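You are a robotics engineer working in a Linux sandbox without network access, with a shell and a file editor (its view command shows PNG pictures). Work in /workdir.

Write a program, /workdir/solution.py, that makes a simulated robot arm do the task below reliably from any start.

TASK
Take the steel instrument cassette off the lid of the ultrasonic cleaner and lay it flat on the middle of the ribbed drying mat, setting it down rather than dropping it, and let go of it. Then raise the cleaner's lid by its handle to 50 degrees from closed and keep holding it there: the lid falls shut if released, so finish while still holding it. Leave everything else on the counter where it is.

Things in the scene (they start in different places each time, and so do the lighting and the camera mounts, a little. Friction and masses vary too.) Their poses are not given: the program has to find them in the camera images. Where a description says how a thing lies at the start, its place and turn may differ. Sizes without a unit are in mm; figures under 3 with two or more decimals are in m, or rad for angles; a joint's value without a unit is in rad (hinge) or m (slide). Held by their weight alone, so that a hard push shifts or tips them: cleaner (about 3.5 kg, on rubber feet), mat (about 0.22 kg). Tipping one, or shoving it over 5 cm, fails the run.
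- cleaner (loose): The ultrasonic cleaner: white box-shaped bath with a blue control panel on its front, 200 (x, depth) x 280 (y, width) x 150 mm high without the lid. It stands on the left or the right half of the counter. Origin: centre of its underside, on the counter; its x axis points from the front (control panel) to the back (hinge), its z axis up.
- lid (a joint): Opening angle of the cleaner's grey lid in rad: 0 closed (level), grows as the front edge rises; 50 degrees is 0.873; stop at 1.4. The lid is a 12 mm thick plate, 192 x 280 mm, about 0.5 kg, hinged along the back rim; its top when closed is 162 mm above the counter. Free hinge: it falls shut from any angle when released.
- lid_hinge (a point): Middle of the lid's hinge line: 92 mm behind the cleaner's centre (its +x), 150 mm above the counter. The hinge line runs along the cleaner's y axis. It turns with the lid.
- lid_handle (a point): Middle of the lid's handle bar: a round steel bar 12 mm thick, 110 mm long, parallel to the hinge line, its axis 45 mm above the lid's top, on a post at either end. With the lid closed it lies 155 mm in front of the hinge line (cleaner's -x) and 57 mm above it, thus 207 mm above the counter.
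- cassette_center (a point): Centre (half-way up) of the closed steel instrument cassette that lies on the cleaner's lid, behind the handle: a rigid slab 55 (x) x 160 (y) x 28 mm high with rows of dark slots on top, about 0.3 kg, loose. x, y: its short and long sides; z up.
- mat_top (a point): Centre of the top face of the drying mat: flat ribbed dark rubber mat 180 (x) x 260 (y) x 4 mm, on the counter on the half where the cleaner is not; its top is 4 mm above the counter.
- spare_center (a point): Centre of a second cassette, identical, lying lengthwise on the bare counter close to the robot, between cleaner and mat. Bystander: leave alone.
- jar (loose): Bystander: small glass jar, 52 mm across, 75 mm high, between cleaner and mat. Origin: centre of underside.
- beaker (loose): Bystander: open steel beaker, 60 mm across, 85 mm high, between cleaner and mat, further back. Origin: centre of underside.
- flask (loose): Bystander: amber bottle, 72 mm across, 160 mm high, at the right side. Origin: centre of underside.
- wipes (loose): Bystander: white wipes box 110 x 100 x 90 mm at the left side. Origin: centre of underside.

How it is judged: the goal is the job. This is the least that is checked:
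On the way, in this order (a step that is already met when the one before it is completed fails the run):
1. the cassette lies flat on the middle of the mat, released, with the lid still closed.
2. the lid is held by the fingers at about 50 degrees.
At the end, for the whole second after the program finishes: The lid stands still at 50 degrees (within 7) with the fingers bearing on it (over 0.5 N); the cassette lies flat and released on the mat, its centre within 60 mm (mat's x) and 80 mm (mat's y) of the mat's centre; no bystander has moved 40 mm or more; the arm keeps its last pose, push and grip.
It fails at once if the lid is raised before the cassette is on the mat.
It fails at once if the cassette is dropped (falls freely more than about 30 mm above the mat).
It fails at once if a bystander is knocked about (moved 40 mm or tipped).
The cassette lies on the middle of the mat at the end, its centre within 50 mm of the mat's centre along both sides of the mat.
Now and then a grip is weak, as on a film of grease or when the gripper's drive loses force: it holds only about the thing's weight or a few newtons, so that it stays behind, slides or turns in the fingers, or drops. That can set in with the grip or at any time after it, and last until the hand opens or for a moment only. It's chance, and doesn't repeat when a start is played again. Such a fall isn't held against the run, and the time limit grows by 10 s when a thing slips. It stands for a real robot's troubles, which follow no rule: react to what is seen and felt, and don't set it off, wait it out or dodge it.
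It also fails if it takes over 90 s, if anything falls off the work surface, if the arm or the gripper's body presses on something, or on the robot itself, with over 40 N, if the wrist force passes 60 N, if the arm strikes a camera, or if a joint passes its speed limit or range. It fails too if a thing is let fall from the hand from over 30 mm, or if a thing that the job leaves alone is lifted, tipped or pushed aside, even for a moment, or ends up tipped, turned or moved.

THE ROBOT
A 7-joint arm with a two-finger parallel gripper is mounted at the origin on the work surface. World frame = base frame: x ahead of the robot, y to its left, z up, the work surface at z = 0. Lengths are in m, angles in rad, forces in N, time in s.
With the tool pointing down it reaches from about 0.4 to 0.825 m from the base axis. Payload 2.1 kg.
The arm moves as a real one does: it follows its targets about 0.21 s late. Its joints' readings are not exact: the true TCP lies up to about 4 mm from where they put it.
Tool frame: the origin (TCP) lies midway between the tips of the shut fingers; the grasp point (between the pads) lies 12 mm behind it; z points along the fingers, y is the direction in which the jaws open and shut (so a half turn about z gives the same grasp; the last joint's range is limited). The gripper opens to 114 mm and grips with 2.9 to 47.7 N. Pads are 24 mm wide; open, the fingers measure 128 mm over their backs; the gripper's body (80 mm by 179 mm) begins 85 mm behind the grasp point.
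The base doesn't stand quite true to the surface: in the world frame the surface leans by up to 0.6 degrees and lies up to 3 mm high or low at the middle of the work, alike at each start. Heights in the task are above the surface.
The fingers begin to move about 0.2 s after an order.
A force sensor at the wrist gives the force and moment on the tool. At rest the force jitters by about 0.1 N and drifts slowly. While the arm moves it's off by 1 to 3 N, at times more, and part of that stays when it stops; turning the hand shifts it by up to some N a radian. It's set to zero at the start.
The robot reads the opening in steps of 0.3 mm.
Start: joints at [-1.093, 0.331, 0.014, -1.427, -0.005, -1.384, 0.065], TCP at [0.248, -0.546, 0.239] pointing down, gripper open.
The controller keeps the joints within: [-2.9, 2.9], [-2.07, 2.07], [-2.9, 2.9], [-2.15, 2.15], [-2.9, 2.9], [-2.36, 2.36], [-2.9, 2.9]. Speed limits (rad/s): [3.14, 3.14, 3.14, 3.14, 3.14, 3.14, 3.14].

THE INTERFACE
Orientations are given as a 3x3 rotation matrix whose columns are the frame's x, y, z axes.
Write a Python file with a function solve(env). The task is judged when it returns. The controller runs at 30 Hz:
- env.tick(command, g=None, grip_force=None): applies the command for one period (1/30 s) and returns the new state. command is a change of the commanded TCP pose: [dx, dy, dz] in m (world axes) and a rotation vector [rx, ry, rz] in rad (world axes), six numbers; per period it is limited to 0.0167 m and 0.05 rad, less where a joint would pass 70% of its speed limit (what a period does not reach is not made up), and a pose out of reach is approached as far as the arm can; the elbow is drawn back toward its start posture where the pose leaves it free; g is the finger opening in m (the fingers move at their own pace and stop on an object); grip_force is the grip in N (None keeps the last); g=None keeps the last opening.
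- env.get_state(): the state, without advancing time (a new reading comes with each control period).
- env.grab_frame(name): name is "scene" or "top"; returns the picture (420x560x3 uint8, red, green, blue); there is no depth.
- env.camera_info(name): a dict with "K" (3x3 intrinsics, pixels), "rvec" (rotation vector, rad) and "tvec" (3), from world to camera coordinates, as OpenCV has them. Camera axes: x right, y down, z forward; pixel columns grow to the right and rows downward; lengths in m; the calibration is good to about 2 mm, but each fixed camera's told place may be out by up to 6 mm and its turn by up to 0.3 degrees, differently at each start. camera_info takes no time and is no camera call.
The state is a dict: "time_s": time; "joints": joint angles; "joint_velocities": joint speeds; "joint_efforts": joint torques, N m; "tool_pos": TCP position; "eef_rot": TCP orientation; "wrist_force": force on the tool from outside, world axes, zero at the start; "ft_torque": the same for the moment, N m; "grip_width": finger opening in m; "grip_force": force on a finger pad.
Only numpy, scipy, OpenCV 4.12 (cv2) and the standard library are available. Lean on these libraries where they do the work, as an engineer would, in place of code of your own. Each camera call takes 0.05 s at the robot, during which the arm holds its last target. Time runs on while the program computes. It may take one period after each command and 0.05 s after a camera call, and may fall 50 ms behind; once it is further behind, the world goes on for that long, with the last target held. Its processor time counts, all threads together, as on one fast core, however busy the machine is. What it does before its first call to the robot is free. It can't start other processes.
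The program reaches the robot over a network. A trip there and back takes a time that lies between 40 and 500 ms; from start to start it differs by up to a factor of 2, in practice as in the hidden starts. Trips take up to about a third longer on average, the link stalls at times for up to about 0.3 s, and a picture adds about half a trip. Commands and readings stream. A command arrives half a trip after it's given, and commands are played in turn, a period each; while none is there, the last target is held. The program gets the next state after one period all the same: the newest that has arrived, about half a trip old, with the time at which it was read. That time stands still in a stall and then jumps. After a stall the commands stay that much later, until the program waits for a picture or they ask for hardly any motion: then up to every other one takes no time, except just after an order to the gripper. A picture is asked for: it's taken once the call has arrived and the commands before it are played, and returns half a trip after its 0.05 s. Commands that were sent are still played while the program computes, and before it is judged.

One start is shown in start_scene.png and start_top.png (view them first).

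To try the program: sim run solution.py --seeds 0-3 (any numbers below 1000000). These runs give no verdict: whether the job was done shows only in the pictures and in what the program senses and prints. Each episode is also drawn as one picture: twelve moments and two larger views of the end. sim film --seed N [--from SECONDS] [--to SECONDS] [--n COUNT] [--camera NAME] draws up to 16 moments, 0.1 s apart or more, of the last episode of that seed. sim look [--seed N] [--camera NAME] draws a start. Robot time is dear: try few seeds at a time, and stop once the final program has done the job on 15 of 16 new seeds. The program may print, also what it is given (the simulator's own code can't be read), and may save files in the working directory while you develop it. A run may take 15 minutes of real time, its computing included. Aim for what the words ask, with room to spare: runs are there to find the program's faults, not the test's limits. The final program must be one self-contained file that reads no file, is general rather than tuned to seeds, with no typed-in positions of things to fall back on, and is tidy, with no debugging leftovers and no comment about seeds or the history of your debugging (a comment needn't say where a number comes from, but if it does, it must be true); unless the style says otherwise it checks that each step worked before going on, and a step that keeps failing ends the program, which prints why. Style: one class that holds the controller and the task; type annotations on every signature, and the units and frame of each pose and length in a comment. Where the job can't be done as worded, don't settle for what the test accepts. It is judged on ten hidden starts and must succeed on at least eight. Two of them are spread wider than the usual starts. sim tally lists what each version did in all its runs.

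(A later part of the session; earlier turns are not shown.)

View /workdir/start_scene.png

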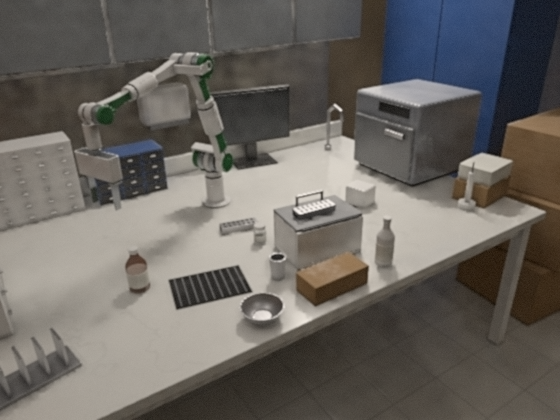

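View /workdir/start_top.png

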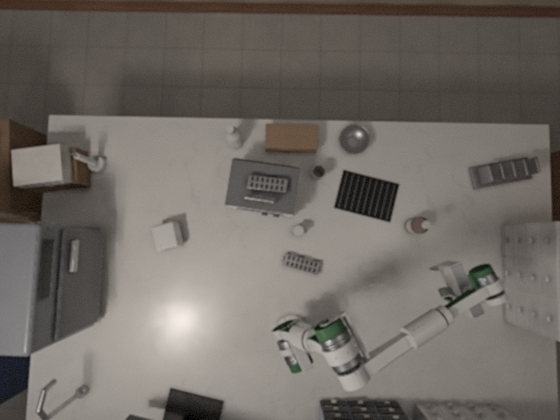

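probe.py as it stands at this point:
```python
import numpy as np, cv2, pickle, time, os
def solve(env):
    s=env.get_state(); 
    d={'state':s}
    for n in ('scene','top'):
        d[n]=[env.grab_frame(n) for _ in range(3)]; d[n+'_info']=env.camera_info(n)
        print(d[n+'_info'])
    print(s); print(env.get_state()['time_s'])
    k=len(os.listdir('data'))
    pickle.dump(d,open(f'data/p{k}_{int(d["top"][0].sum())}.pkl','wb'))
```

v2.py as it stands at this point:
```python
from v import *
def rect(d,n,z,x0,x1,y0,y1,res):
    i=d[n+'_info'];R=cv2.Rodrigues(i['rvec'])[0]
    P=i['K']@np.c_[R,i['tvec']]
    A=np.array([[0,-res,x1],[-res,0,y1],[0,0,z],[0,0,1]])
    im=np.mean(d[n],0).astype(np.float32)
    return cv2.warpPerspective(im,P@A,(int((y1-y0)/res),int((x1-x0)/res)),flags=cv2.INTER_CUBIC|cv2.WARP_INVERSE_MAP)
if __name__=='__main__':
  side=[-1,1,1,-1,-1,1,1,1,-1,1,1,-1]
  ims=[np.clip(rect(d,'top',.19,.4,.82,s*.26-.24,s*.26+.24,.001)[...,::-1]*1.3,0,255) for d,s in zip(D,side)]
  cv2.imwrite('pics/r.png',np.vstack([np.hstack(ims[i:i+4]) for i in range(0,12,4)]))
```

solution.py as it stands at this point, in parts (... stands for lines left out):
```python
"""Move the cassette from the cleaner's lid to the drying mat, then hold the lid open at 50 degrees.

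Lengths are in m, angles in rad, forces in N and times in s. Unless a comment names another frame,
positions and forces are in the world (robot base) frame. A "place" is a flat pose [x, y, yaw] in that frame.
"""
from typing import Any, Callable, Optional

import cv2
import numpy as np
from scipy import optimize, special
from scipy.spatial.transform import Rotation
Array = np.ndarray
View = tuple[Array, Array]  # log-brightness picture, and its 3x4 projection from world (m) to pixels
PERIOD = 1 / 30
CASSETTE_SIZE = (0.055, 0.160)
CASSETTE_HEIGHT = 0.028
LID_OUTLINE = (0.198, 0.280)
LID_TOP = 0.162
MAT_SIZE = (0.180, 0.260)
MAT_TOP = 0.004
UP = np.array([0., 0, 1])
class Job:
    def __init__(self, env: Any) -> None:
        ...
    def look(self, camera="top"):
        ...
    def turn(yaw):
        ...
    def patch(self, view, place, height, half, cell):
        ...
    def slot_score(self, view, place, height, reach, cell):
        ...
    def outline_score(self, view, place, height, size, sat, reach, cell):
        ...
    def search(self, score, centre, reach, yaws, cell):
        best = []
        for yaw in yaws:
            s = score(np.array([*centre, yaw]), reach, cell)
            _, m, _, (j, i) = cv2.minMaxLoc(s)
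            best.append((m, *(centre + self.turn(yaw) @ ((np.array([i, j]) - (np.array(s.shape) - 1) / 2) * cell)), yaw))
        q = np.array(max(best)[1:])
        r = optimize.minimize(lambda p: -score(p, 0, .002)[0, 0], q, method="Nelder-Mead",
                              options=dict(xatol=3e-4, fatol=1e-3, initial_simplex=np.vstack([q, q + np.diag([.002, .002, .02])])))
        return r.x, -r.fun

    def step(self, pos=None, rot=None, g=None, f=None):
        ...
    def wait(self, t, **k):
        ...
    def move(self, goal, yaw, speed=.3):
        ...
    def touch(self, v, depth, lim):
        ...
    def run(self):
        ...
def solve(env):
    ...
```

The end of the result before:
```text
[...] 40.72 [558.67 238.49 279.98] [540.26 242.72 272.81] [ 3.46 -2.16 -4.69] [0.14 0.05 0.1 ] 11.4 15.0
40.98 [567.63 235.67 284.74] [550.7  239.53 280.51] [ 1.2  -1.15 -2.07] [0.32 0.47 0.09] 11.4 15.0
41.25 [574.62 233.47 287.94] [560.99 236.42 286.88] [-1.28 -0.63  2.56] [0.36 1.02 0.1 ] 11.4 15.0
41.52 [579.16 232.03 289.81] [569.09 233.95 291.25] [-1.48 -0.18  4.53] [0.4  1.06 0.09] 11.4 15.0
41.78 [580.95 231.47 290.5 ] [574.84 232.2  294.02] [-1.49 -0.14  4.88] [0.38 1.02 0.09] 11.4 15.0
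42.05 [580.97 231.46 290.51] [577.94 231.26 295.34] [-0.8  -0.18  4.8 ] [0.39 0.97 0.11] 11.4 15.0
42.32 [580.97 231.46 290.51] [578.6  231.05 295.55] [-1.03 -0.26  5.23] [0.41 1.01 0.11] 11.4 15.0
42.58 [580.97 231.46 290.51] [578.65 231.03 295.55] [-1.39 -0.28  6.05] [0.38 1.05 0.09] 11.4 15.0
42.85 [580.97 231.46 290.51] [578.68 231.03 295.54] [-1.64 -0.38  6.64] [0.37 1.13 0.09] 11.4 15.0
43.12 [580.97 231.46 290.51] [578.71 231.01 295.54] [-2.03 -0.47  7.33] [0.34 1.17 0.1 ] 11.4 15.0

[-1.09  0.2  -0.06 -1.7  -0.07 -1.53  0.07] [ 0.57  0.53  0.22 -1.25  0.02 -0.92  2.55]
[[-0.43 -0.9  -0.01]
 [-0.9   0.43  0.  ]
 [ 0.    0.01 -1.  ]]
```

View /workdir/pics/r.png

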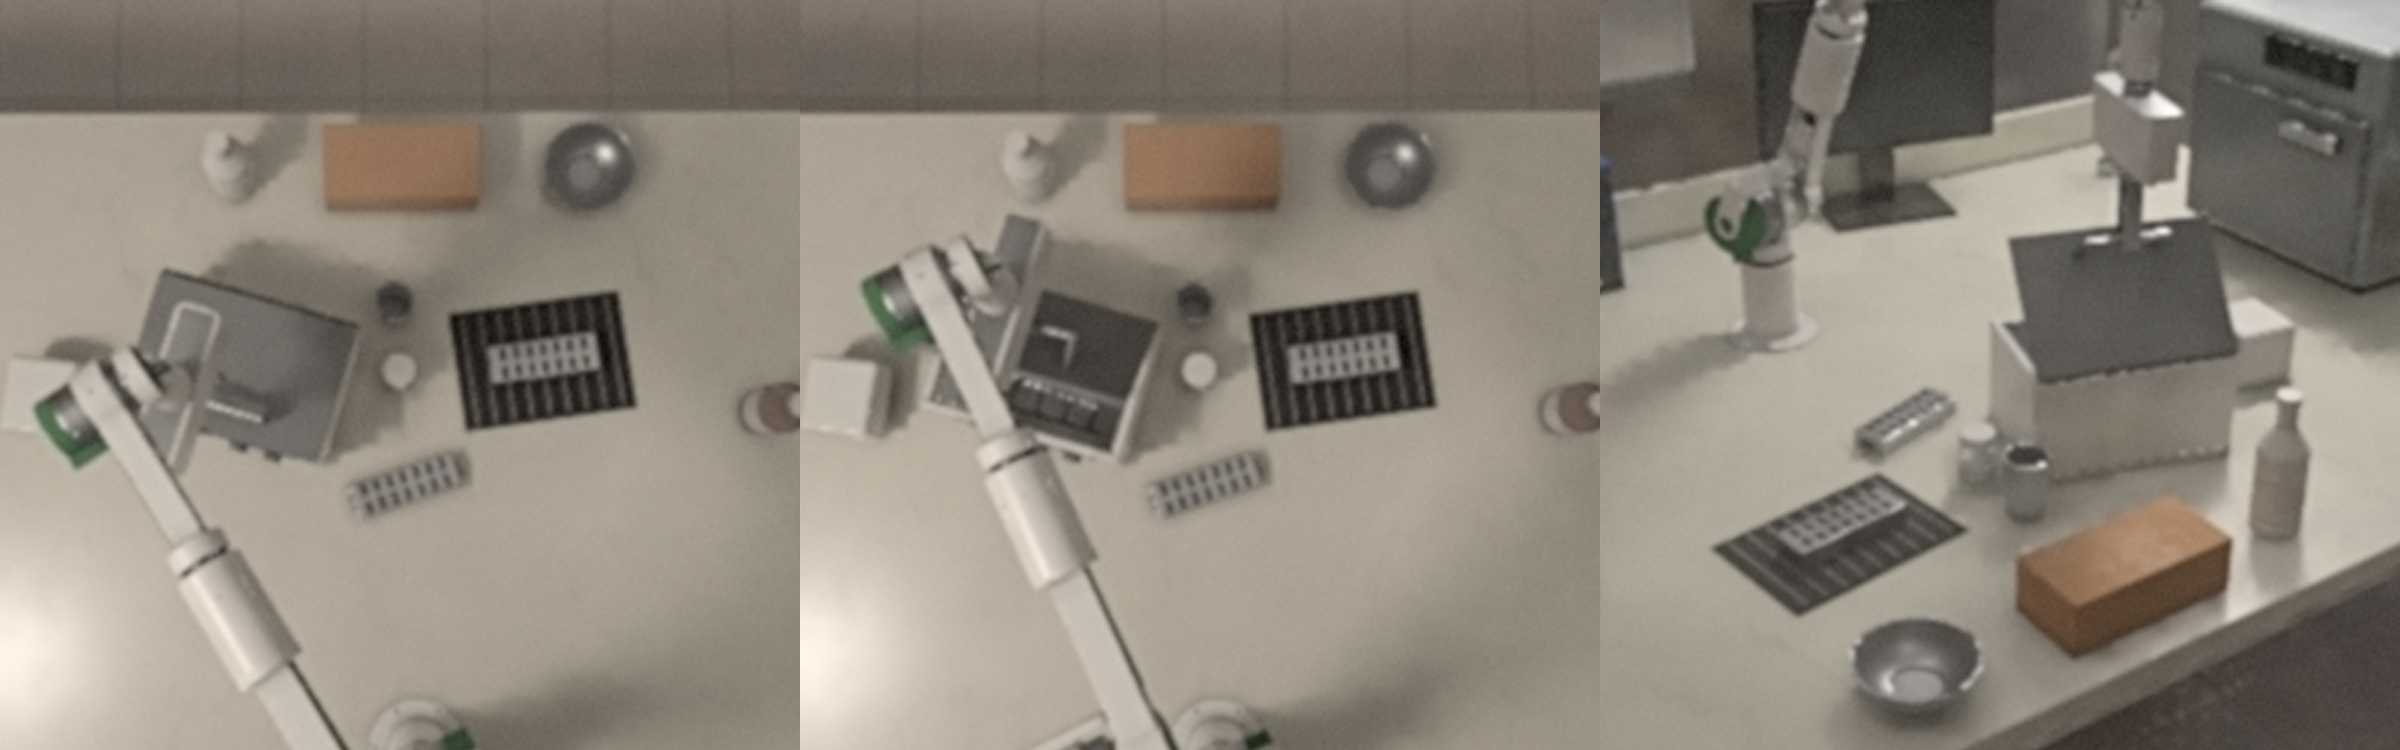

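```bash
cd /workdir; cat > solution.py <<'E'
"""Move the cassette from the cleaner's lid to the drying mat, then hold the lid open at 50 degrees.

Lengths are in m, angles in rad, forces in N and times in s. Positions and forces are in the world
(robot base) frame unless a comment names another one.
"""
from collections import deque
from functools import partial
from typing import Any, Callable, Optional

import cv2
import numpy as np
from scipy import optimize, special
from scipy.spatial.transform import Rotation

Array = np.ndarray
Place = np.ndarray  # [x, y, yaw] of a thing lying flat, world frame (m, m, rad); its x axis is its short side
Pose = np.ndarray  # [x, y, z, yaw] of the TCP with the fingers pointing down, world frame (m, m, m, rad)
View = tuple[Array, Array]  # log-brightness picture and its 3x4 projection from the world (m) to pixels
Scorer = Callable[[Place, float, float], Array]  # (place, reach in m, cell in m) -> scores around that place

# The things (m). Sizes are (x, y) in the thing's own frame, heights are above the counter.
CASSETTE_SIZE = np.array([0.055, 0.160])
CASSETTE_HEIGHT = 0.028
SLOT_SIZE = (0.017, 0.007)
SLOT_X = np.array([-0.0135, 0.0135])  # slot centres, cassette frame
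SLOT_Y = 0.020 * np.arange(-3, 4)
SLOT_FIELD = (0.024, 0.076)  # half size of the part of the cassette's top that is matched
MAT_SIZE = np.array([0.180, 0.260])
MAT_TOP = 0.004
LID_SIZE = np.array([0.198, 0.280])  # outline seen from above, hinge included
LID_TOP = 0.162
BAR_X = -0.062  # handle bar, lid outline's frame
BAR_Z = 0.207
BAR_LENGTH = 0.110
BAR_DIAMETER = 0.012
BAR_FROM_HINGE = np.array([-0.155, 0.057])  # (x, z) in the cleaner's frame, lid closed
LID_GOAL = np.radians(50)

# The robot.
PERIOD = 1 / 30  # s
REACTION = 0.9  # s from an order to its effect in the readings, on a slow link
REACH = (0.33, 0.83)  # m from the base axis within which things are looked for and picked
WRIST_RANGE = 2.5  # rad, largest turn of the hand against the arm's plane
FINGER_SIZE = np.array([0.008, 0.024])  # m, along and across the jaws' travel
BODY_SIZE = np.array([0.179, 0.080])  # m, the gripper's body, along and across the jaws' travel

# The motions.
TRAVEL_Z = 0.245  # m, TCP height at which the hand and a held cassette clear everything
TIP_GAP = 0.006  # m, finger tips above the underside of the gripped cassette
BAR_DEPTH = 0.016  # m, handle bar above the finger tips
BAR_OPENING = 0.070  # m
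CASSETTE_GRIP, BAR_GRIP, LIGHT_GRIP = 30.0, 15.0, 3.0  # N
BUMP = 6.0  # N, a push that counts as running into something
ATTEMPTS = 4


class CassetteAndLid:
    """The perception, the arm controller and the task."""

    def __init__(self, env: Any) -> None:
        cv2.setNumThreads(1)
        self.env = env
        self.state = env.get_state()
        self.forces = deque([self.state["wrist_force"]], maxlen=5)
        self.target: Pose = np.append(self.state["tool_pos"], self.tool_yaw())
        self.park: Pose = self.target.copy()  # the start pose, where the arm hides nothing from the camera
        self.lid: Place = np.zeros(3)  # these three are set by survey()
        self.mat: Place = np.zeros(3)
        self.spare: Place = np.zeros(3)

    # ------------------------------------------------------------------ geometry

    @staticmethod
    def turn(angle: float) -> Array:
        """2x2 rotation by `angle` (rad)."""
        return np.array([[np.cos(angle), -np.sin(angle)], [np.sin(angle), np.cos(angle)]])

    def to_world(self, place: Place, points: Array) -> Array:
        """World xy (m) of points given in the frame of `place` (m)."""
        return points @ self.turn(place[2]).T + place[:2]

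    def to_local(self, place: Place, points: Array) -> Array:
        """World xy points (m) in the frame of `place` (m)."""
        return (points - place[:2]) @ self.turn(place[2])

    def box_distance(self, place: Place, size: Array, points: Array) -> float:
        """Least distance (m) from world xy points (m) to the rectangle of `size` (m) at `place`."""
        outside = np.maximum(np.abs(self.to_local(place, points)) - size / 2, 0)
        return float(np.linalg.norm(outside, axis=-1).min())

    # ------------------------------------------------------------------ perception

    def look(self) -> View:
        """Take a picture with the top camera."""
        picture = self.env.grab_frame("top")
        info = self.env.camera_info("top")
        projection = info["K"] @ np.column_stack([cv2.Rodrigues(info["rvec"])[0], info["tvec"]])
        return np.log(picture.mean(axis=2, dtype=np.float32) + 8), projection

    def patch(self, view: View, place: Place, height: float, half: Array, cell: float) -> Array:
        """The level plane at `height` (m), `half` cells of `cell` (m) to either side of `place`.

        Rows run along the place's x axis and columns along its y axis.
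        """
        plane = np.zeros((4, 3))
        plane[:2, :2] = self.turn(place[2])
        plane[:, 2] = place[0], place[1], height, 1
        grid = np.array([[0, cell, -half[0] * cell], [cell, 0, -half[1] * cell], [0, 0, 1]])
        return cv2.warpPerspective(view[0], view[1] @ plane @ grid, (2 * half[1] + 1, 2 * half[0] + 1),
                                   flags=cv2.INTER_LINEAR | cv2.WARP_INVERSE_MAP, borderMode=cv2.BORDER_REPLICATE)

    @staticmethod
    def stripes(half: int, cell: float, centres: Array, width: float) -> Array:
        """Profile of stripes of `width` (m) at `centres` (m), blurred as the camera shows them."""
        blur = 0.003  # m
        offset = np.arange(-half, half + 1)[:, None] * cell - centres
        return (special.ndtr((offset + width / 2) / blur) - special.ndtr((offset - width / 2) / blur)).sum(axis=1)

    def slot_scores(self, view: View, height: float, place: Place, reach: float, cell: float) -> Array:
        """Scorer: correlation with a cassette's slots at `height` (m)."""
        half = np.rint(np.divide(SLOT_FIELD, cell)).astype(int)
        slots = -np.outer(self.stripes(half[0], cell, SLOT_X, SLOT_SIZE[0]),
                          self.stripes(half[1], cell, SLOT_Y, SLOT_SIZE[1]))
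        image = self.patch(view, place, height, half + round(reach / cell), cell)
        return cv2.matchTemplate(image, slots.astype(np.float32), cv2.TM_CCOEFF_NORMED)

    def outline_scores(self, view: View, height: float, size: Array, edge: float,
                       place: Place, reach: float, cell: float) -> Array:
        """Scorer: the share of a rectangle's outline (`size` at `height`, m) that shows as an edge.

        `edge` (1/m) is the outward slope of log brightness that counts as one: positive for a dark thing.
        """
        half = np.rint(size / 2 / cell).astype(int)
        hx, hy = half
        image = self.patch(view, place, height, half + round(reach / cell) + 1, cell)
        slope_x, slope_y = (np.tanh(slope[1:-1, 1:-1] / edge) for slope in np.gradient(image, cell))
        long_sides = cv2.blur(slope_x, (2 * hy + 1, 1))[:, hy:-hy]
        short_sides = cv2.blur(slope_y, (1, 2 * hx + 1))[hx:-hx]
        return (long_sides[2 * hx:] - long_sides[:-2 * hx] + short_sides[:, 2 * hy:] - short_sides[:, :-2 * hy]) / 4

    def search(self, scorer: Scorer, centre: Array, reach: float, max_yaw: float) -> tuple[Place, float]:
        """Best place and its score within `reach` (m) of `centre` (world xy, m) and `max_yaw` (rad) of yaw 0."""
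        coarse, fine = 0.004, 0.002  # m per cell
        peaks = []
        for yaw in np.arange(-max_yaw, max_yaw, np.radians(3)):
            around = np.append(centre, yaw)
            scores = scorer(around, reach, coarse)
            _, peak, _, (column, row) = cv2.minMaxLoc(scores)
            offset = (np.array([row, column]) - np.array(scores.shape) // 2) * coarse
            peaks.append((peak, *self.to_world(around, offset), yaw))
        start = np.array(max(peaks)[1:])
        simplex = np.vstack([start, start + np.diag([fine, fine, 0.02])])
        fit = optimize.minimize(lambda place: -scorer(place, 0.0, fine)[0, 0], start, method="Nelder-Mead",
                                options={"initial_simplex": simplex, "xatol": 3e-4, "fatol": 1e-3})
        return fit.x, -float(fit.fun)

    def survey(self) -> Place:
        """Find the lid, the mat and both cassettes; return the place of the cassette on the lid."""
        ahead = np.array([np.mean(REACH), 0.0])  # middle of the work area, world xy (m)
        for _ in range(ATTEMPTS):
            view = self.look()
            cassette, cassette_score = self.search(
                partial(self.slot_scores, view, LID_TOP + CASSETTE_HEIGHT), ahead, 0.55, 1.1)
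            self.lid, lid_score = self.search(
                partial(self.outline_scores, view, LID_TOP, LID_SIZE, 20.0), cassette[:2], 0.1, 0.9)
            other_half = ahead - [0, 0.28 * np.sign(self.lid[1])]
            self.mat, mat_score = self.search(
                partial(self.outline_scores, view, MAT_TOP, MAT_SIZE, 40.0), other_half, 0.28, np.pi / 2)
            self.spare, _ = self.search(partial(self.slot_scores, view, CASSETTE_HEIGHT), ahead / 2, 0.3, 1.1)
            if cassette_score > 0.6 and lid_score > 0.4 and mat_score > 0.6:
                return cassette
        raise RuntimeError(f"cannot make out the scene (match of cassette {cassette_score:.2f}, "
                           f"lid {lid_score:.2f}, mat {mat_score:.2f})")

    def find_cassette(self) -> tuple[Place, float]:
        """Clear the view and find the cassette anew; return its place and the height (m) of what it lies on."""
        self.travel(self.park)
        image, projection = self.look()
        corners = self.to_world(self.spare, CASSETTE_SIZE / 2 * [[1, 1], [1, -1], [-1, -1], [-1, 1]])
        pixels = cv2.perspectiveTransform(np.insert(corners, 2, CASSETTE_HEIGHT, axis=1)[None], projection)[0]
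        cv2.fillConvexPoly(image, np.rint(pixels).astype(np.int32), float(np.median(image)))
        view = image, projection
        for support, centre, reach in ((LID_TOP, self.lid[:2], 0.15), (MAT_TOP, self.mat[:2], 0.12),
                                       (0.0, np.array([np.mean(REACH), 0.0]), 0.55)):
            place, score = self.search(
                partial(self.slot_scores, view, support + CASSETTE_HEIGHT), centre, reach, np.pi / 2)
            if score > 0.7:
                return place, support
        raise RuntimeError("the cassette is nowhere to be seen lying flat")

    def on_mat_middle(self, place: Place) -> bool:
        """Whether `place` is within 30 mm of the mat's centre along both of its sides."""
        return bool(np.abs(self.to_local(self.mat, place[:2])).max() < 0.03)

    # ------------------------------------------------------------------ arm and gripper

    def tool_yaw(self) -> float:
        """Measured heading (rad) of the tool's x axis."""
        return float(np.arctan2(self.state["eef_rot"][1, 0], self.state["eef_rot"][0, 0]))

    def force(self) -> Array:
        """Filtered force on the tool (N)."""
        return np.median(self.forces, axis=0)

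    def grasp_pose(self, place: Place, z: float) -> Pose:
        """TCP pose at height `z` (m) with the jaws closing along the x axis of `place`."""
        yaws = place[2] + np.pi / 2 + np.pi * np.arange(-2, 2)
        yaws = yaws[np.abs(yaws - np.arctan2(place[1], place[0])) < WRIST_RANGE]
        return np.array([place[0], place[1], z, yaws[np.argmin(np.abs(yaws - self.target[3]))]])

    def above(self, z: float) -> Pose:
        """The current target, at height `z` (m)."""
        return np.array([self.target[0], self.target[1], z, self.target[3]])

    def step(self, pose: Pose, opening: Optional[float] = None, grip: Optional[float] = None) -> None:
        """Command `pose` for one period, and optionally a finger opening (m) and a grip (N)."""
        dx, dy, dz, dyaw = pose - self.target
        self.state = self.env.tick([dx, dy, dz, 0.0, 0.0, dyaw], opening, grip)
        self.forces.append(self.state["wrist_force"])
        self.target = np.array(pose)

    def wait(self, duration: float, until: Callable[[], bool] = lambda: False) -> bool:
        """Hold still for up to `duration` (s); return whether `until` came true."""
        for _ in range(round(duration / PERIOD)):
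            if until():
                return True
            self.step(self.target)
        return until()

    def miss(self) -> float:
        """Distance (m) of the measured TCP from the target."""
        return float(np.linalg.norm(self.state["tool_pos"] - self.target[:3]))

    def settle(self) -> None:
        """Wait for the arm to catch up with its target."""
        self.wait(2 * REACTION, lambda: self.miss() < 0.006)
        self.wait(0.3)

    @staticmethod
    def ramp(duration: float) -> Array:
        """Smooth progress from 0 to 1, one value per period of `duration` (s)."""
        return (1 - np.cos(np.linspace(0, np.pi, int(duration / PERIOD) + 2)[1:])) / 2

    def move(self, goal: Pose, speed: float = 0.4, acceleration: float = 1.2,
             abort: Callable[[], bool] = lambda: False) -> None:
        """Command a smooth move that curves round the base; peak `speed` in m/s, `acceleration` in m/s^2."""
        start, end = (np.array([np.hypot(*p[:2]), np.arctan2(p[1], p[0]), p[2], p[3]]) for p in (self.target, goal))
        change = end - start
        length = np.linalg.norm(change[:3] * [1, max(start[0], end[0]), 1])
        turn_rate = 1.2  # rad/s
        duration = np.pi / 2 * max(length / speed, abs(change[3]) / turn_rate, np.sqrt(2 * length / acceleration))
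        for progress in self.ramp(duration):
            radius, azimuth, z, yaw = start + progress * change
            self.step(np.array([radius * np.cos(azimuth), radius * np.sin(azimuth), z, yaw]))

    def travel(self, goal: Pose) -> None:
        """Go to TRAVEL_Z above `goal`, over the top of everything, and take out the arm's remaining error."""
        if self.target[2] < TRAVEL_Z - 0.01:
            self.move(self.above(TRAVEL_Z))
        self.move(np.array([goal[0], goal[1], TRAVEL_Z, goal[3]]))
        self.settle()
        wanted = Rotation.from_euler("xz", [np.pi, self.target[3]])
        tilt = (wanted * Rotation.from_matrix(self.state["eef_rot"]).inv()).as_rotvec()
        if self.miss() > 0.015 or np.linalg.norm(tilt) > 0.05:
            raise RuntimeError(f"the arm cannot reach {np.round(self.target, 3)}")
        self.state = self.env.tick([*(self.target[:3] - self.state["tool_pos"]), *tilt])

    def descend(self, z: float, speed: float, rest: float, limit: float) -> bool:
        """Go down to `z` (m) at `speed` (m/s); stop and return True if the upward force passes `rest` + `limit` (N)."""
        def touching() -> bool:
            return bool(self.force()[2] - rest > limit)

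        while self.target[2] > z and not touching():
            self.step(self.above(max(z, self.target[2] - speed * PERIOD)))
        return touching()

    def open_fingers(self, opening: float) -> None:
        """Set the fingers to `opening` (m) and wait for them."""
        self.step(self.target, opening, CASSETTE_GRIP)
        if not self.wait(3 * REACTION, lambda: abs(self.state["grip_width"] - opening) < 0.003):
            raise RuntimeError("the fingers do not open")

    def close_fingers(self, grip: float) -> bool:
        """Close with `grip` (N); return whether the pads came to press with about that force."""
        self.step(self.target, 0.0, grip)
        pressing = self.wait(2 * REACTION, lambda: self.state["grip_force"] > 0.6 * grip)
        self.wait(0.2)
        return pressing

    def holds(self, width: float) -> bool:
        """Whether the fingers stand on something of `width` (m)."""
        return abs(self.state["grip_width"] - width) < 0.004

    # ------------------------------------------------------------------ the cassette

    def plan_grasp(self, cassette: Place, support: float) -> tuple[Place, float]:
        """Where to grip the cassette lying at height `support` (m), and the opening (m) to approach it with."""
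        if not REACH[0] < np.hypot(*cassette[:2]) < REACH[1]:
            raise RuntimeError("the cassette lies out of reach")
        edge = np.linspace(-0.5, 0.5, 9)
        square = np.array([(x, y) for x in edge for y in edge])
        bar = np.append(self.to_world(self.lid, np.array([BAR_X, 0.0])), self.lid[2])
        for slide in (0.0, 0.015, -0.015, 0.03, -0.03, 0.045, -0.045):  # m along the cassette
            grasp = np.append(self.to_world(cassette, np.array([0.0, slide])), cassette[2])
            for margin in np.arange(0.022, 0.007, -0.002):  # m of room on either side of each finger
                opening = CASSETTE_SIZE[0] + 2 * margin
                if support == LID_TOP:
                    finger = square * FINGER_SIZE + [(opening + FINGER_SIZE[0]) / 2, 0]
                    room = self.box_distance(bar, np.array([BAR_DIAMETER, BAR_LENGTH + BAR_DIAMETER]),
                                             self.to_world(grasp, np.vstack([finger, -finger])))
                else:
                    room = self.box_distance(self.lid, LID_SIZE, self.to_world(grasp, square * BODY_SIZE))
                if room >= margin:
                    return grasp, opening
        raise RuntimeError("there is no room for the hand around the cassette")

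    def pick(self, grasp: Place, opening: float, support: float) -> bool:
        """Grip the cassette lying at height `support` (m) and lift it to TRAVEL_Z; False if that failed."""
        self.step(self.target, opening, CASSETTE_GRIP)
        self.travel(self.grasp_pose(grasp, TRAVEL_Z))
        rest = self.force()[2]
        self.descend(support + 0.09, 0.06, rest, BUMP)
        self.descend(support + TIP_GAP, 0.028, rest, BUMP)
        self.wait(2 * REACTION, lambda: self.miss() < 0.002 or self.force()[2] - rest > BUMP)
        if self.force()[2] - rest > BUMP:
            self.move(self.above(self.state["tool_pos"][2] + 0.004))
            if self.target[2] > support + CASSETTE_HEIGHT / 2:
                print("a finger ran into something beside the cassette")
                return False
            self.wait(REACTION)
        if not (self.close_fingers(CASSETTE_GRIP) and self.holds(CASSETTE_SIZE[0])):
            print("no firm grip on the cassette")
            self.open_fingers(opening)
            return False
        self.move(self.above(TRAVEL_Z), 0.15, 0.4)
        self.settle()
        if not self.holds(CASSETTE_SIZE[0]):
            print("the cassette slipped out on lifting")
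            return False
        return True

    def set_down(self, centre: Place) -> bool:
        """Carry the cassette to the mat, with the TCP over `centre`, and release it; False if it got lost."""
        self.move(self.grasp_pose(centre, TRAVEL_Z))
        self.move(self.above(MAT_TOP + 0.1), 0.25)
        self.settle()
        if self.holds(CASSETTE_SIZE[0]):
            rest = self.force()[2]
            flat = MAT_TOP + TIP_GAP  # TCP height (m) at which a cassette that kept its seat lands
            if self.descend(flat + 0.016, 0.045, rest, 3.0):
                # It has slid or turned in the fingers: a light grip lets the mat push it back level.
                print("the cassette met the mat early")
                self.step(self.target, grip=LIGHT_GRIP)
                self.descend(flat + 0.004, 0.02, rest, 20.0)
                self.wait(REACTION)
            self.descend(flat - 0.012, 0.010, rest, 4.0)
            landed = self.wait(REACTION, lambda: self.force()[2] - rest > 2.0)
            self.move(self.above(max(self.target[2], self.state["tool_pos"][2] - 0.001)))
            if landed and self.holds(CASSETTE_SIZE[0]):
                self.open_fingers(CASSETTE_SIZE[0] + 0.035)
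                return True
            if self.holds(CASSETTE_SIZE[0]):
                raise RuntimeError("the mat cannot be felt under the cassette")
        print("the cassette slipped out on the way")
        return False

    def move_cassette(self, cassette: Place) -> None:
        """Bring the cassette from its place on the lid to the middle of the mat and see that it is there."""
        support = LID_TOP
        for _ in range(ATTEMPTS):
            grasp, opening = self.plan_grasp(cassette, support)
            if self.pick(grasp, opening, support) and self.set_down(self.mat):
                self.travel(self.bar_pose())
                place, score = self.search(partial(self.slot_scores, self.look(), MAT_TOP + CASSETTE_HEIGHT),
                                           self.mat[:2], 0.06, np.pi / 2)
                print("DBG mat", self.to_local(self.mat, place[:2]), score)
                if score > 0.6 and self.on_mat_middle(place):
                    return
            cassette, support = self.find_cassette()
            if support == MAT_TOP and self.on_mat_middle(cassette):
                return
        raise RuntimeError("the cassette could not be brought to the mat")

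    # ------------------------------------------------------------------ the lid

    def bar_pose(self) -> Pose:
        """TCP pose for gripping the handle of the closed lid."""
        bar = np.append(self.to_world(self.lid, np.array([BAR_X, 0.0])), self.lid[2])
        return self.grasp_pose(bar, BAR_Z - BAR_DEPTH)

    def grip_bar(self) -> Optional[Array]:
        """Centre the jaws on the handle by feel and grip it; return the unloaded force reading (N), or None."""
        pose = self.bar_pose()
        if np.abs(self.target - pose)[[0, 1, 3]].max() > 0.001:
            self.travel(pose)
        self.open_fingers(BAR_OPENING)
        rest = self.force()
        self.descend(pose[2], 0.04, rest[2], BUMP)
        self.wait(2 * REACTION, lambda: self.miss() < 0.002 or self.force()[2] - rest[2] > BUMP)
        if self.force()[2] - rest[2] > BUMP:
            print("a finger ran into the handle")
            return None
        self.wait(0.2)
        rest = self.force()
        backward = np.append(self.turn(self.lid[2])[:, 0], [0, 0])  # the cleaner's x axis, as a change of pose
        self.close_fingers(LIGHT_GRIP)
        for _ in range(ATTEMPTS):
            # A lightly driven finger stops on the bar, which leaves the jaws open by twice their offset from it.
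            offset = (self.state["grip_width"] - BAR_DIAMETER) / 2
            print("DBG bar", offset, (self.force() - rest) @ backward[:3], (self.state["tool_pos"] - pose[:3]) @ backward[:3])
            if offset < 0.001:
                break
            self.move(self.target + np.sign((self.force() - rest) @ backward[:3]) * offset * backward)
            self.wait(REACTION)
        self.step(np.append(self.state["tool_pos"], self.target[3]))
        if self.holds(BAR_DIAMETER) and self.close_fingers(BAR_GRIP):
            return rest
        print("no firm grip on the handle")
        return None

    def swing_lid(self, rest: Array) -> bool:
        """Take the gripped handle round the hinge to LID_GOAL; False if it got lost.

        The arc's radius gives way to the force along it (beyond `rest`, N), so the cleaner is not dragged.
        """
        plane = np.array([[*self.turn(self.lid[2])[:, 0], 0], [0, 0, 1]])  # rows: the cleaner's x and z axes
        hinge = self.target[:3] - BAR_FROM_HINGE @ plane  # centre of the TCP's arc (m)
        closed = BAR_FROM_HINGE / np.linalg.norm(BAR_FROM_HINGE)
        radius = np.linalg.norm(BAR_FROM_HINGE)  # m
        give, free_force = 0.0003, 2.0  # m/s per N, and the force (N) that is left alone
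        for angle in LID_GOAL * np.append(self.ramp(4.0), np.ones(round(1.5 / PERIOD))):
            outward = plane @ (self.state["tool_pos"] - hinge)
            load = plane @ (self.force() - rest) @ outward / np.linalg.norm(outward)
            radius += give * PERIOD * (load - np.clip(load, -free_force, free_force))
            self.step(np.append(hinge + radius * (self.turn(-angle) @ closed) @ plane, self.target[3]))
            if self.state["grip_width"] < BAR_DIAMETER / 2:
                print("the handle slipped out")
                return False
        outward = plane @ (self.state["tool_pos"] - hinge)
        reached = np.arccos(outward @ closed / np.linalg.norm(outward))
        print(f"the lid stands at {np.degrees(reached):.1f} degrees")
        return self.holds(BAR_DIAMETER) and abs(reached - LID_GOAL) < np.radians(4)

    def open_lid(self) -> None:
        """Raise the lid by its handle and keep hold of it."""
        for _ in range(ATTEMPTS):
            rest = self.grip_bar()
            if rest is not None and self.swing_lid(rest):
                return
            self.open_fingers(BAR_OPENING)
            self.travel(self.bar_pose())
        raise RuntimeError("the lid could not be raised")

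    def run(self) -> None:
        """Do the job, or print why it had to stop."""
        try:
            self.move_cassette(self.survey())
            self.open_lid()
        except RuntimeError as reason:
            print(f"stopped: {reason}")
        else:
            print("done: the cassette is on the mat and the lid is held open")


def solve(env: Any) -> None:
    """Entry point."""
    CassetteAndLid(env).run()
E
cat > probe.py <<'E'
import pickle, os
def solve(env):
    d={'top':[env.grab_frame('top')],'top_info':env.camera_info('top')}
    pickle.dump(d,open(f'data/q_{int(d["top"][0].sum())}.pkl','wb'))
E
sim run probe.py --seeds 100-139 | grep -c ran
cat > t1.py <<'E'
import glob,pickle,time,numpy as np,cv2
from solution import *
class E:
    def __init__(s,d): s.d=d
    def get_state(s): return dict(wrist_force=np.zeros(3),tool_pos=np.array([.25,-.54,.24]),eef_rot=np.eye(3))
    def grab_frame(s,n): return s.d[n][0]
    def camera_info(s,n): return s.d[n+'_info']
out=[]
for f in sorted(glob.glob('data/*.pkl')):
    d=pickle.load(open(f,'rb'));j=CassetteAndLid(E(d));sc=[]
    o=j.search
    def s(*a):
        r=o(*a);sc.append(r[1]);return r
    j.search=s;t=time.time()
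    c=j.survey();g,op=j.plan_grasp(c,LID_TOP)
    print(len(out),np.round(sc,2),j.lid.round(2),j.mat.round(2),j.spare.round(2),j.to_local(j.lid,c[:2]).round(3),round(op,3),round(time.time()-t,2))
    P=j.look()[1];im=cv2.resize(d['top'][0][...,::-1],None,fx=3,fy=3,interpolation=cv2.INTER_CUBIC)
    pr=lambda w,z:((cv2.perspectiveTransform(np.insert(w,2,z,axis=1)[None],P)[0]+.5)*3-.5).round().astype(np.int32)
    Q=np.array([[1,1],[1,-1],[-1,-1],[-1,1]])/2
    for pl,pts,z,col in ((j.lid,Q*LID_SIZE,.162,(0,0,255)),(c,Q*CASSETTE_SIZE,.19,(255,0,0)),(j.lid,np.array([[BAR_X,.055],[BAR_X,.075]]),.207,(0,255,0)),(j.lid,np.array([[BAR_X,-.055],[BAR_X,-.075]]),.207,(0,255,0))):
        cv2.polylines(im,[pr(j.to_world(pl,pts),z)],True,col,1)
    x,y=pr(j.lid[None,:2],.162)[0]; out.append(im[y-110:y+110,x-135:x+135])
while len(out)%7: out.append(out[0]*0)
cv2.imwrite('pics/r.png',np.vstack([np.hstack(out[i:i+7]) for i in range(0,len(out),7)]))
E
python3 t1.py
```

View /workdir/pics/r.png

```text
40
0 [0.95 0.77 0.96 0.94] [ 0.55 -0.18  0.06] [ 0.55  0.29 -0.2 ] [ 0.39 -0.01  0.01] [ 0.019 -0.01 ] 0.091 0.54
1 [0.81 0.6  0.95 0.91] [ 0.57  0.13 -0.22] [ 0.52 -0.36  0.2 ] [ 0.3  -0.03  0.1 ] [0.05  0.035] 0.099 0.52
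2 [0.87 0.86 0.95 0.94] [ 0.55 -0.27 -0.17] [ 0.63  0.22 -0.02] [ 0.4  -0.01 -0.16] [ 0.026 -0.   ] 0.099 0.48
3 [0.84 0.8  0.95 0.94] [ 0.55  0.24 -0.3 ] [ 0.57 -0.19  0.14] [0.38 0.02 0.31] [0.016 0.024] 0.087 0.39
4 [0.77 0.82 0.97 0.9 ] [ 0.56  0.31 -0.26] [ 0.61 -0.14 -0.27] [ 0.42 -0.03 -0.23] [0.021 0.023] 0.095 0.34
5 [0.92 0.82 0.95 0.94] [ 0.57 -0.17  0.27] [ 0.6   0.37 -0.05] [0.43 0.06 0.03] [ 0.041 -0.008] 0.099 0.34
6 [0.9  0.82 0.95 0.92] [ 0.44 -0.37 -0.12] [ 0.53  0.16 -0.28] [ 0.34 -0.08 -0.44] [ 0.021 -0.041] 0.095 0.36
7 [0.91 0.73 0.96 0.93] [ 0.47  0.21 -0.23] [ 0.54 -0.28  0.05] [ 0.41 -0.05 -0.19] [0.053 0.024] 0.099 0.38
8 [0.95 0.77 0.95 0.94] [ 0.51  0.32 -0.08] [ 0.57 -0.15 -0.1 ] [ 0.42 -0.05  0.03] [ 0.018 -0.043] 0.091 0.43
9 [0.95 0.88 0.95 0.94] [ 0.54  0.29 -0.28] [ 0.5  -0.21 -0.2 ] [ 0.34 -0.06 -0.29] [0.021 0.011] 0.095 0.36
10 [0.95 0.68 0.95 0.94] [ 0.5  -0.28  0.16] [0.52 0.16 0.25] [ 0.36 -0.06 -0.03] [0.018 0.002] 0.091 0.41
11 [0.93 0.8  0.96 0.92] [0.43 0.4  0.16] [ 0.5  -0.15 -0.08] [0.33 0.12 0.08] [ 0.021 -0.027] 0.095 0.4
12 [0.92 0.71 0.97 0.93] [ 0.45 -0.36  0.12] [0.47 0.09 0.01] [ 0.3  -0.03 -0.03] [ 0.015 -0.014] 0.087 0.39
13 [0.78 0.47 0.92 0.67] [ 0.56  0.1  -0.18] [ 0.56 -0.36 -0.26] [ 0.39 -0.   -0.06] [ 0.012 -0.04 ] 0.083 0.4
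14 [0.89 0.69 0.97 0.91] [ 0.5   0.19 -0.1 ] [ 0.43 -0.35  0.23] [ 0.48 -0.05 -0.07] [0.033 0.019] 0.099 0.42
15 [0.93 0.47 0.94 0.87] [ 0.67  0.17 -0.12] [ 0.63 -0.28 -0.19] [ 0.41  0.03 -0.16] [-0.065  0.04 ] 0.099 0.43
16 [0.87 0.54 0.95 0.9 ] [ 0.44  0.26 -0.04] [ 0.5  -0.25  0.02] [0.44 0.   0.12] [0.105 0.064] 0.099 0.36
17 [0.92 0.79 0.95 0.89] [ 0.47 -0.23  0.19] [ 0.56  0.3  -0.06] [0.44 0.03 0.28] [ 0.031 -0.003] 0.099 0.37
18 [0.91 0.82 0.97 0.94] [ 0.46  0.34 -0.3 ] [ 0.45 -0.19 -0.14] [ 0.43  0.06 -0.19] [ 0.015 -0.044] 0.087 0.39
19 [0.81 0.44 0.92 0.75] [0.55 0.23 0.26] [ 0.59 -0.27 -0.2 ] [ 0.41 -0.04  0.05] [ 0.025 -0.001] 0.099 0.57
20 [0.92 0.71 0.96 0.92] [ 0.55 -0.24 -0.02] [ 0.53  0.25 -0.18] [ 0.41 -0.02 -0.2 ] [ 0.013 -0.042] 0.087 0.6
21 [0.92 0.87 0.96 0.85] [ 0.46 -0.19 -0.18] [0.51 0.38 0.26] [ 0.32  0.04 -0.07] [ 0.025 -0.043] 0.099 0.6
22 [0.88 0.73 0.94 0.81] [ 0.55  0.35 -0.2 ] [ 0.46 -0.12  0.22] [0.36 0.14 0.25] [0.039 0.008] 0.099 0.33
23 [0.9  0.63 0.97 0.94] [ 0.55 -0.14 -0.14] [0.48 0.33 0.03] [ 0.39 -0.    0.05] [ 0.022 -0.039] 0.095 0.34
24 [0.88 0.69 0.94 0.94] [0.51 0.23 0.01] [ 0.51 -0.22 -0.07] [ 0.38 -0.03 -0.25] [0.018 0.03 ] 0.091 0.38
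25 [0.89 0.71 0.96 0.86] [ 0.59 -0.23  0.15] [0.61 0.24 0.05] [ 0.45 -0.03  0.  ] [ 0.026 -0.046] 0.099 0.35
26 [0.81 0.63 0.95 0.61] [0.46 0.24 0.28] [ 0.43 -0.25  0.  ] [0.49 0.01 0.15] [ 0.048 -0.019] 0.099 0.34
27 [0.9  0.54 0.92 0.88] [ 0.54  0.31 -0.13] [ 0.61 -0.2   0.04] [0.42 0.01 0.33] [ 0.021 -0.041] 0.095 0.35
28 [0.92 0.78 0.96 0.87] [0.42 0.35 0.27] [ 0.44 -0.21  0.26] [ 0.4   0.05 -0.16] [0.018 0.029] 0.091 0.5
29 [0.85 0.76 0.95 0.88] [ 0.49  0.28 -0.27] [ 0.56 -0.25 -0.16] [ 0.45 -0.   -0.08] [ 0.032 -0.024] 0.099 0.57
30 [0.9  0.72 0.95 0.92] [ 0.55 -0.23 -0.05] [0.52 0.23 0.  ] [0.39 0.03 0.01] [ 0.021 -0.003] 0.095 0.56
31 [0.95 0.84 0.96 0.89] [ 0.57  0.3  -0.22] [ 0.55 -0.26 -0.29] [ 0.42  0.01 -0.24] [ 0.015 -0.001] 0.087 0.57
32 [0.94 0.64 0.95 0.9 ] [ 0.63 -0.24 -0.02] [ 0.63  0.24 -0.19] [ 0.42 -0.01  0.1 ] [0.045 0.023] 0.099 0.4
33 [0.92 0.69 0.96 0.91] [ 0.6  -0.24  0.24] [0.52 0.27 0.26] [0.42 0.01 0.16] [0.021 0.048] 0.095 0.35
34 [0.95 0.66 0.96 0.92] [0.5  0.15 0.14] [ 0.48 -0.38  0.29] [0.29 0.12 0.25] [0.039 0.007] 0.099 0.32
35 [0.89 0.78 0.96 0.9 ] [ 0.43 -0.33 -0.06] [0.5  0.15 0.21] [ 0.36 -0.09  0.03] [ 0.015 -0.002] 0.087 0.37
36 [0.9  0.73 0.95 0.73] [0.53 0.23 0.04] [ 0.49 -0.24 -0.09] [0.38 0.04 0.27] [0.026 0.005] 0.099 0.36
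37 [0.96 0.82 0.95 0.94] [ 0.5  -0.21  0.03] [0.6  0.31 0.16] [ 0.41  0.03 -0.13] [ 0.022 -0.042] 0.095 0.36
38 [0.94 0.68 0.94 0.92] [ 0.55  0.28 -0.1 ] [ 0.51 -0.2  -0.07] [ 0.36 -0.03 -0.24] [0.018 0.035] 0.091 0.33
39 [0.9  0.83 0.97 0.91] [ 0.51 -0.15  0.24] [ 0.46  0.29 -0.08] [0.33 0.06 0.33] [ 0.014 -0.04 ] 0.087 0.36
40 [0.76 0.61 0.95 0.65] [ 0.45 -0.34  0.18] [0.54 0.12 0.09] [ 0.35 -0.12 -0.01] [0.018 0.006] 0.091 0.32
41 [0.94 0.75 0.95 0.92] [ 0.5  -0.15 -0.08] [ 0.59  0.4  -0.06] [ 0.53  0.15 -0.  ] [0.024 0.037] 0.095 0.33
42 [0.91 0.75 0.95 0.84] [ 0.5   0.16 -0.23] [ 0.45 -0.33 -0.05] [ 0.34 -0.11 -0.  ] [ 0.008 -0.035] 0.083 0.32
43 [0.84 0.8  0.88 0.73] [0.46 0.22 0.26] [ 0.5  -0.29  0.03] [ 0.48 -0.07 -0.23] [ 0.037 -0.021] 0.099 0.33
44 [0.85 0.66 0.91 0.79] [ 0.53  0.35 -0.27] [ 0.55 -0.14  0.25] [0.31 0.09 0.53] [ 0.044 -0.032] 0.099 0.33
45 [0.91 0.84 0.96 0.81] [ 0.59 -0.2   0.18] [0.59 0.26 0.2 ] [ 0.5   0.02 -0.01] [0.011 0.038] 0.083 0.33
46 [0.93 0.86 0.96 0.82] [ 0.45 -0.21 -0.1 ] [0.45 0.34 0.  ] [ 0.28 -0.08  0.02] [0.026 0.047] 0.099 0.32
47 [0.91 0.69 0.96 0.91] [ 0.51  0.21 -0.26] [ 0.53 -0.33  0.26] [ 0.4  -0.03  0.02] [0.027 0.01 ] 0.099 0.33
48 [0.88 0.5  0.95 0.74] [0.54 0.12 0.11] [ 0.51 -0.32 -0.08] [ 0.39 -0.01 -0.01] [ 0.021 -0.05 ] 0.095 0.32
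49 [0.93 0.82 0.97 0.9 ] [ 0.55 -0.19  0.21] [0.49 0.32 0.1 ] [ 0.39  0.09 -0.04] [ 0.039 -0.01 ] 0.099 0.37
50 [0.94 0.7  0.96 0.93] [ 0.52 -0.18 -0.07] [ 0.53  0.38 -0.16] [ 0.38 -0.01 -0.27] [ 0.055 -0.005] 0.099 0.33
51 [0.87 0.74 0.96 0.91] [0.56 0.19 0.05] [ 0.51 -0.32  0.22] [ 0.39 -0.03  0.02] [0.037 0.031] 0.099 0.32
```

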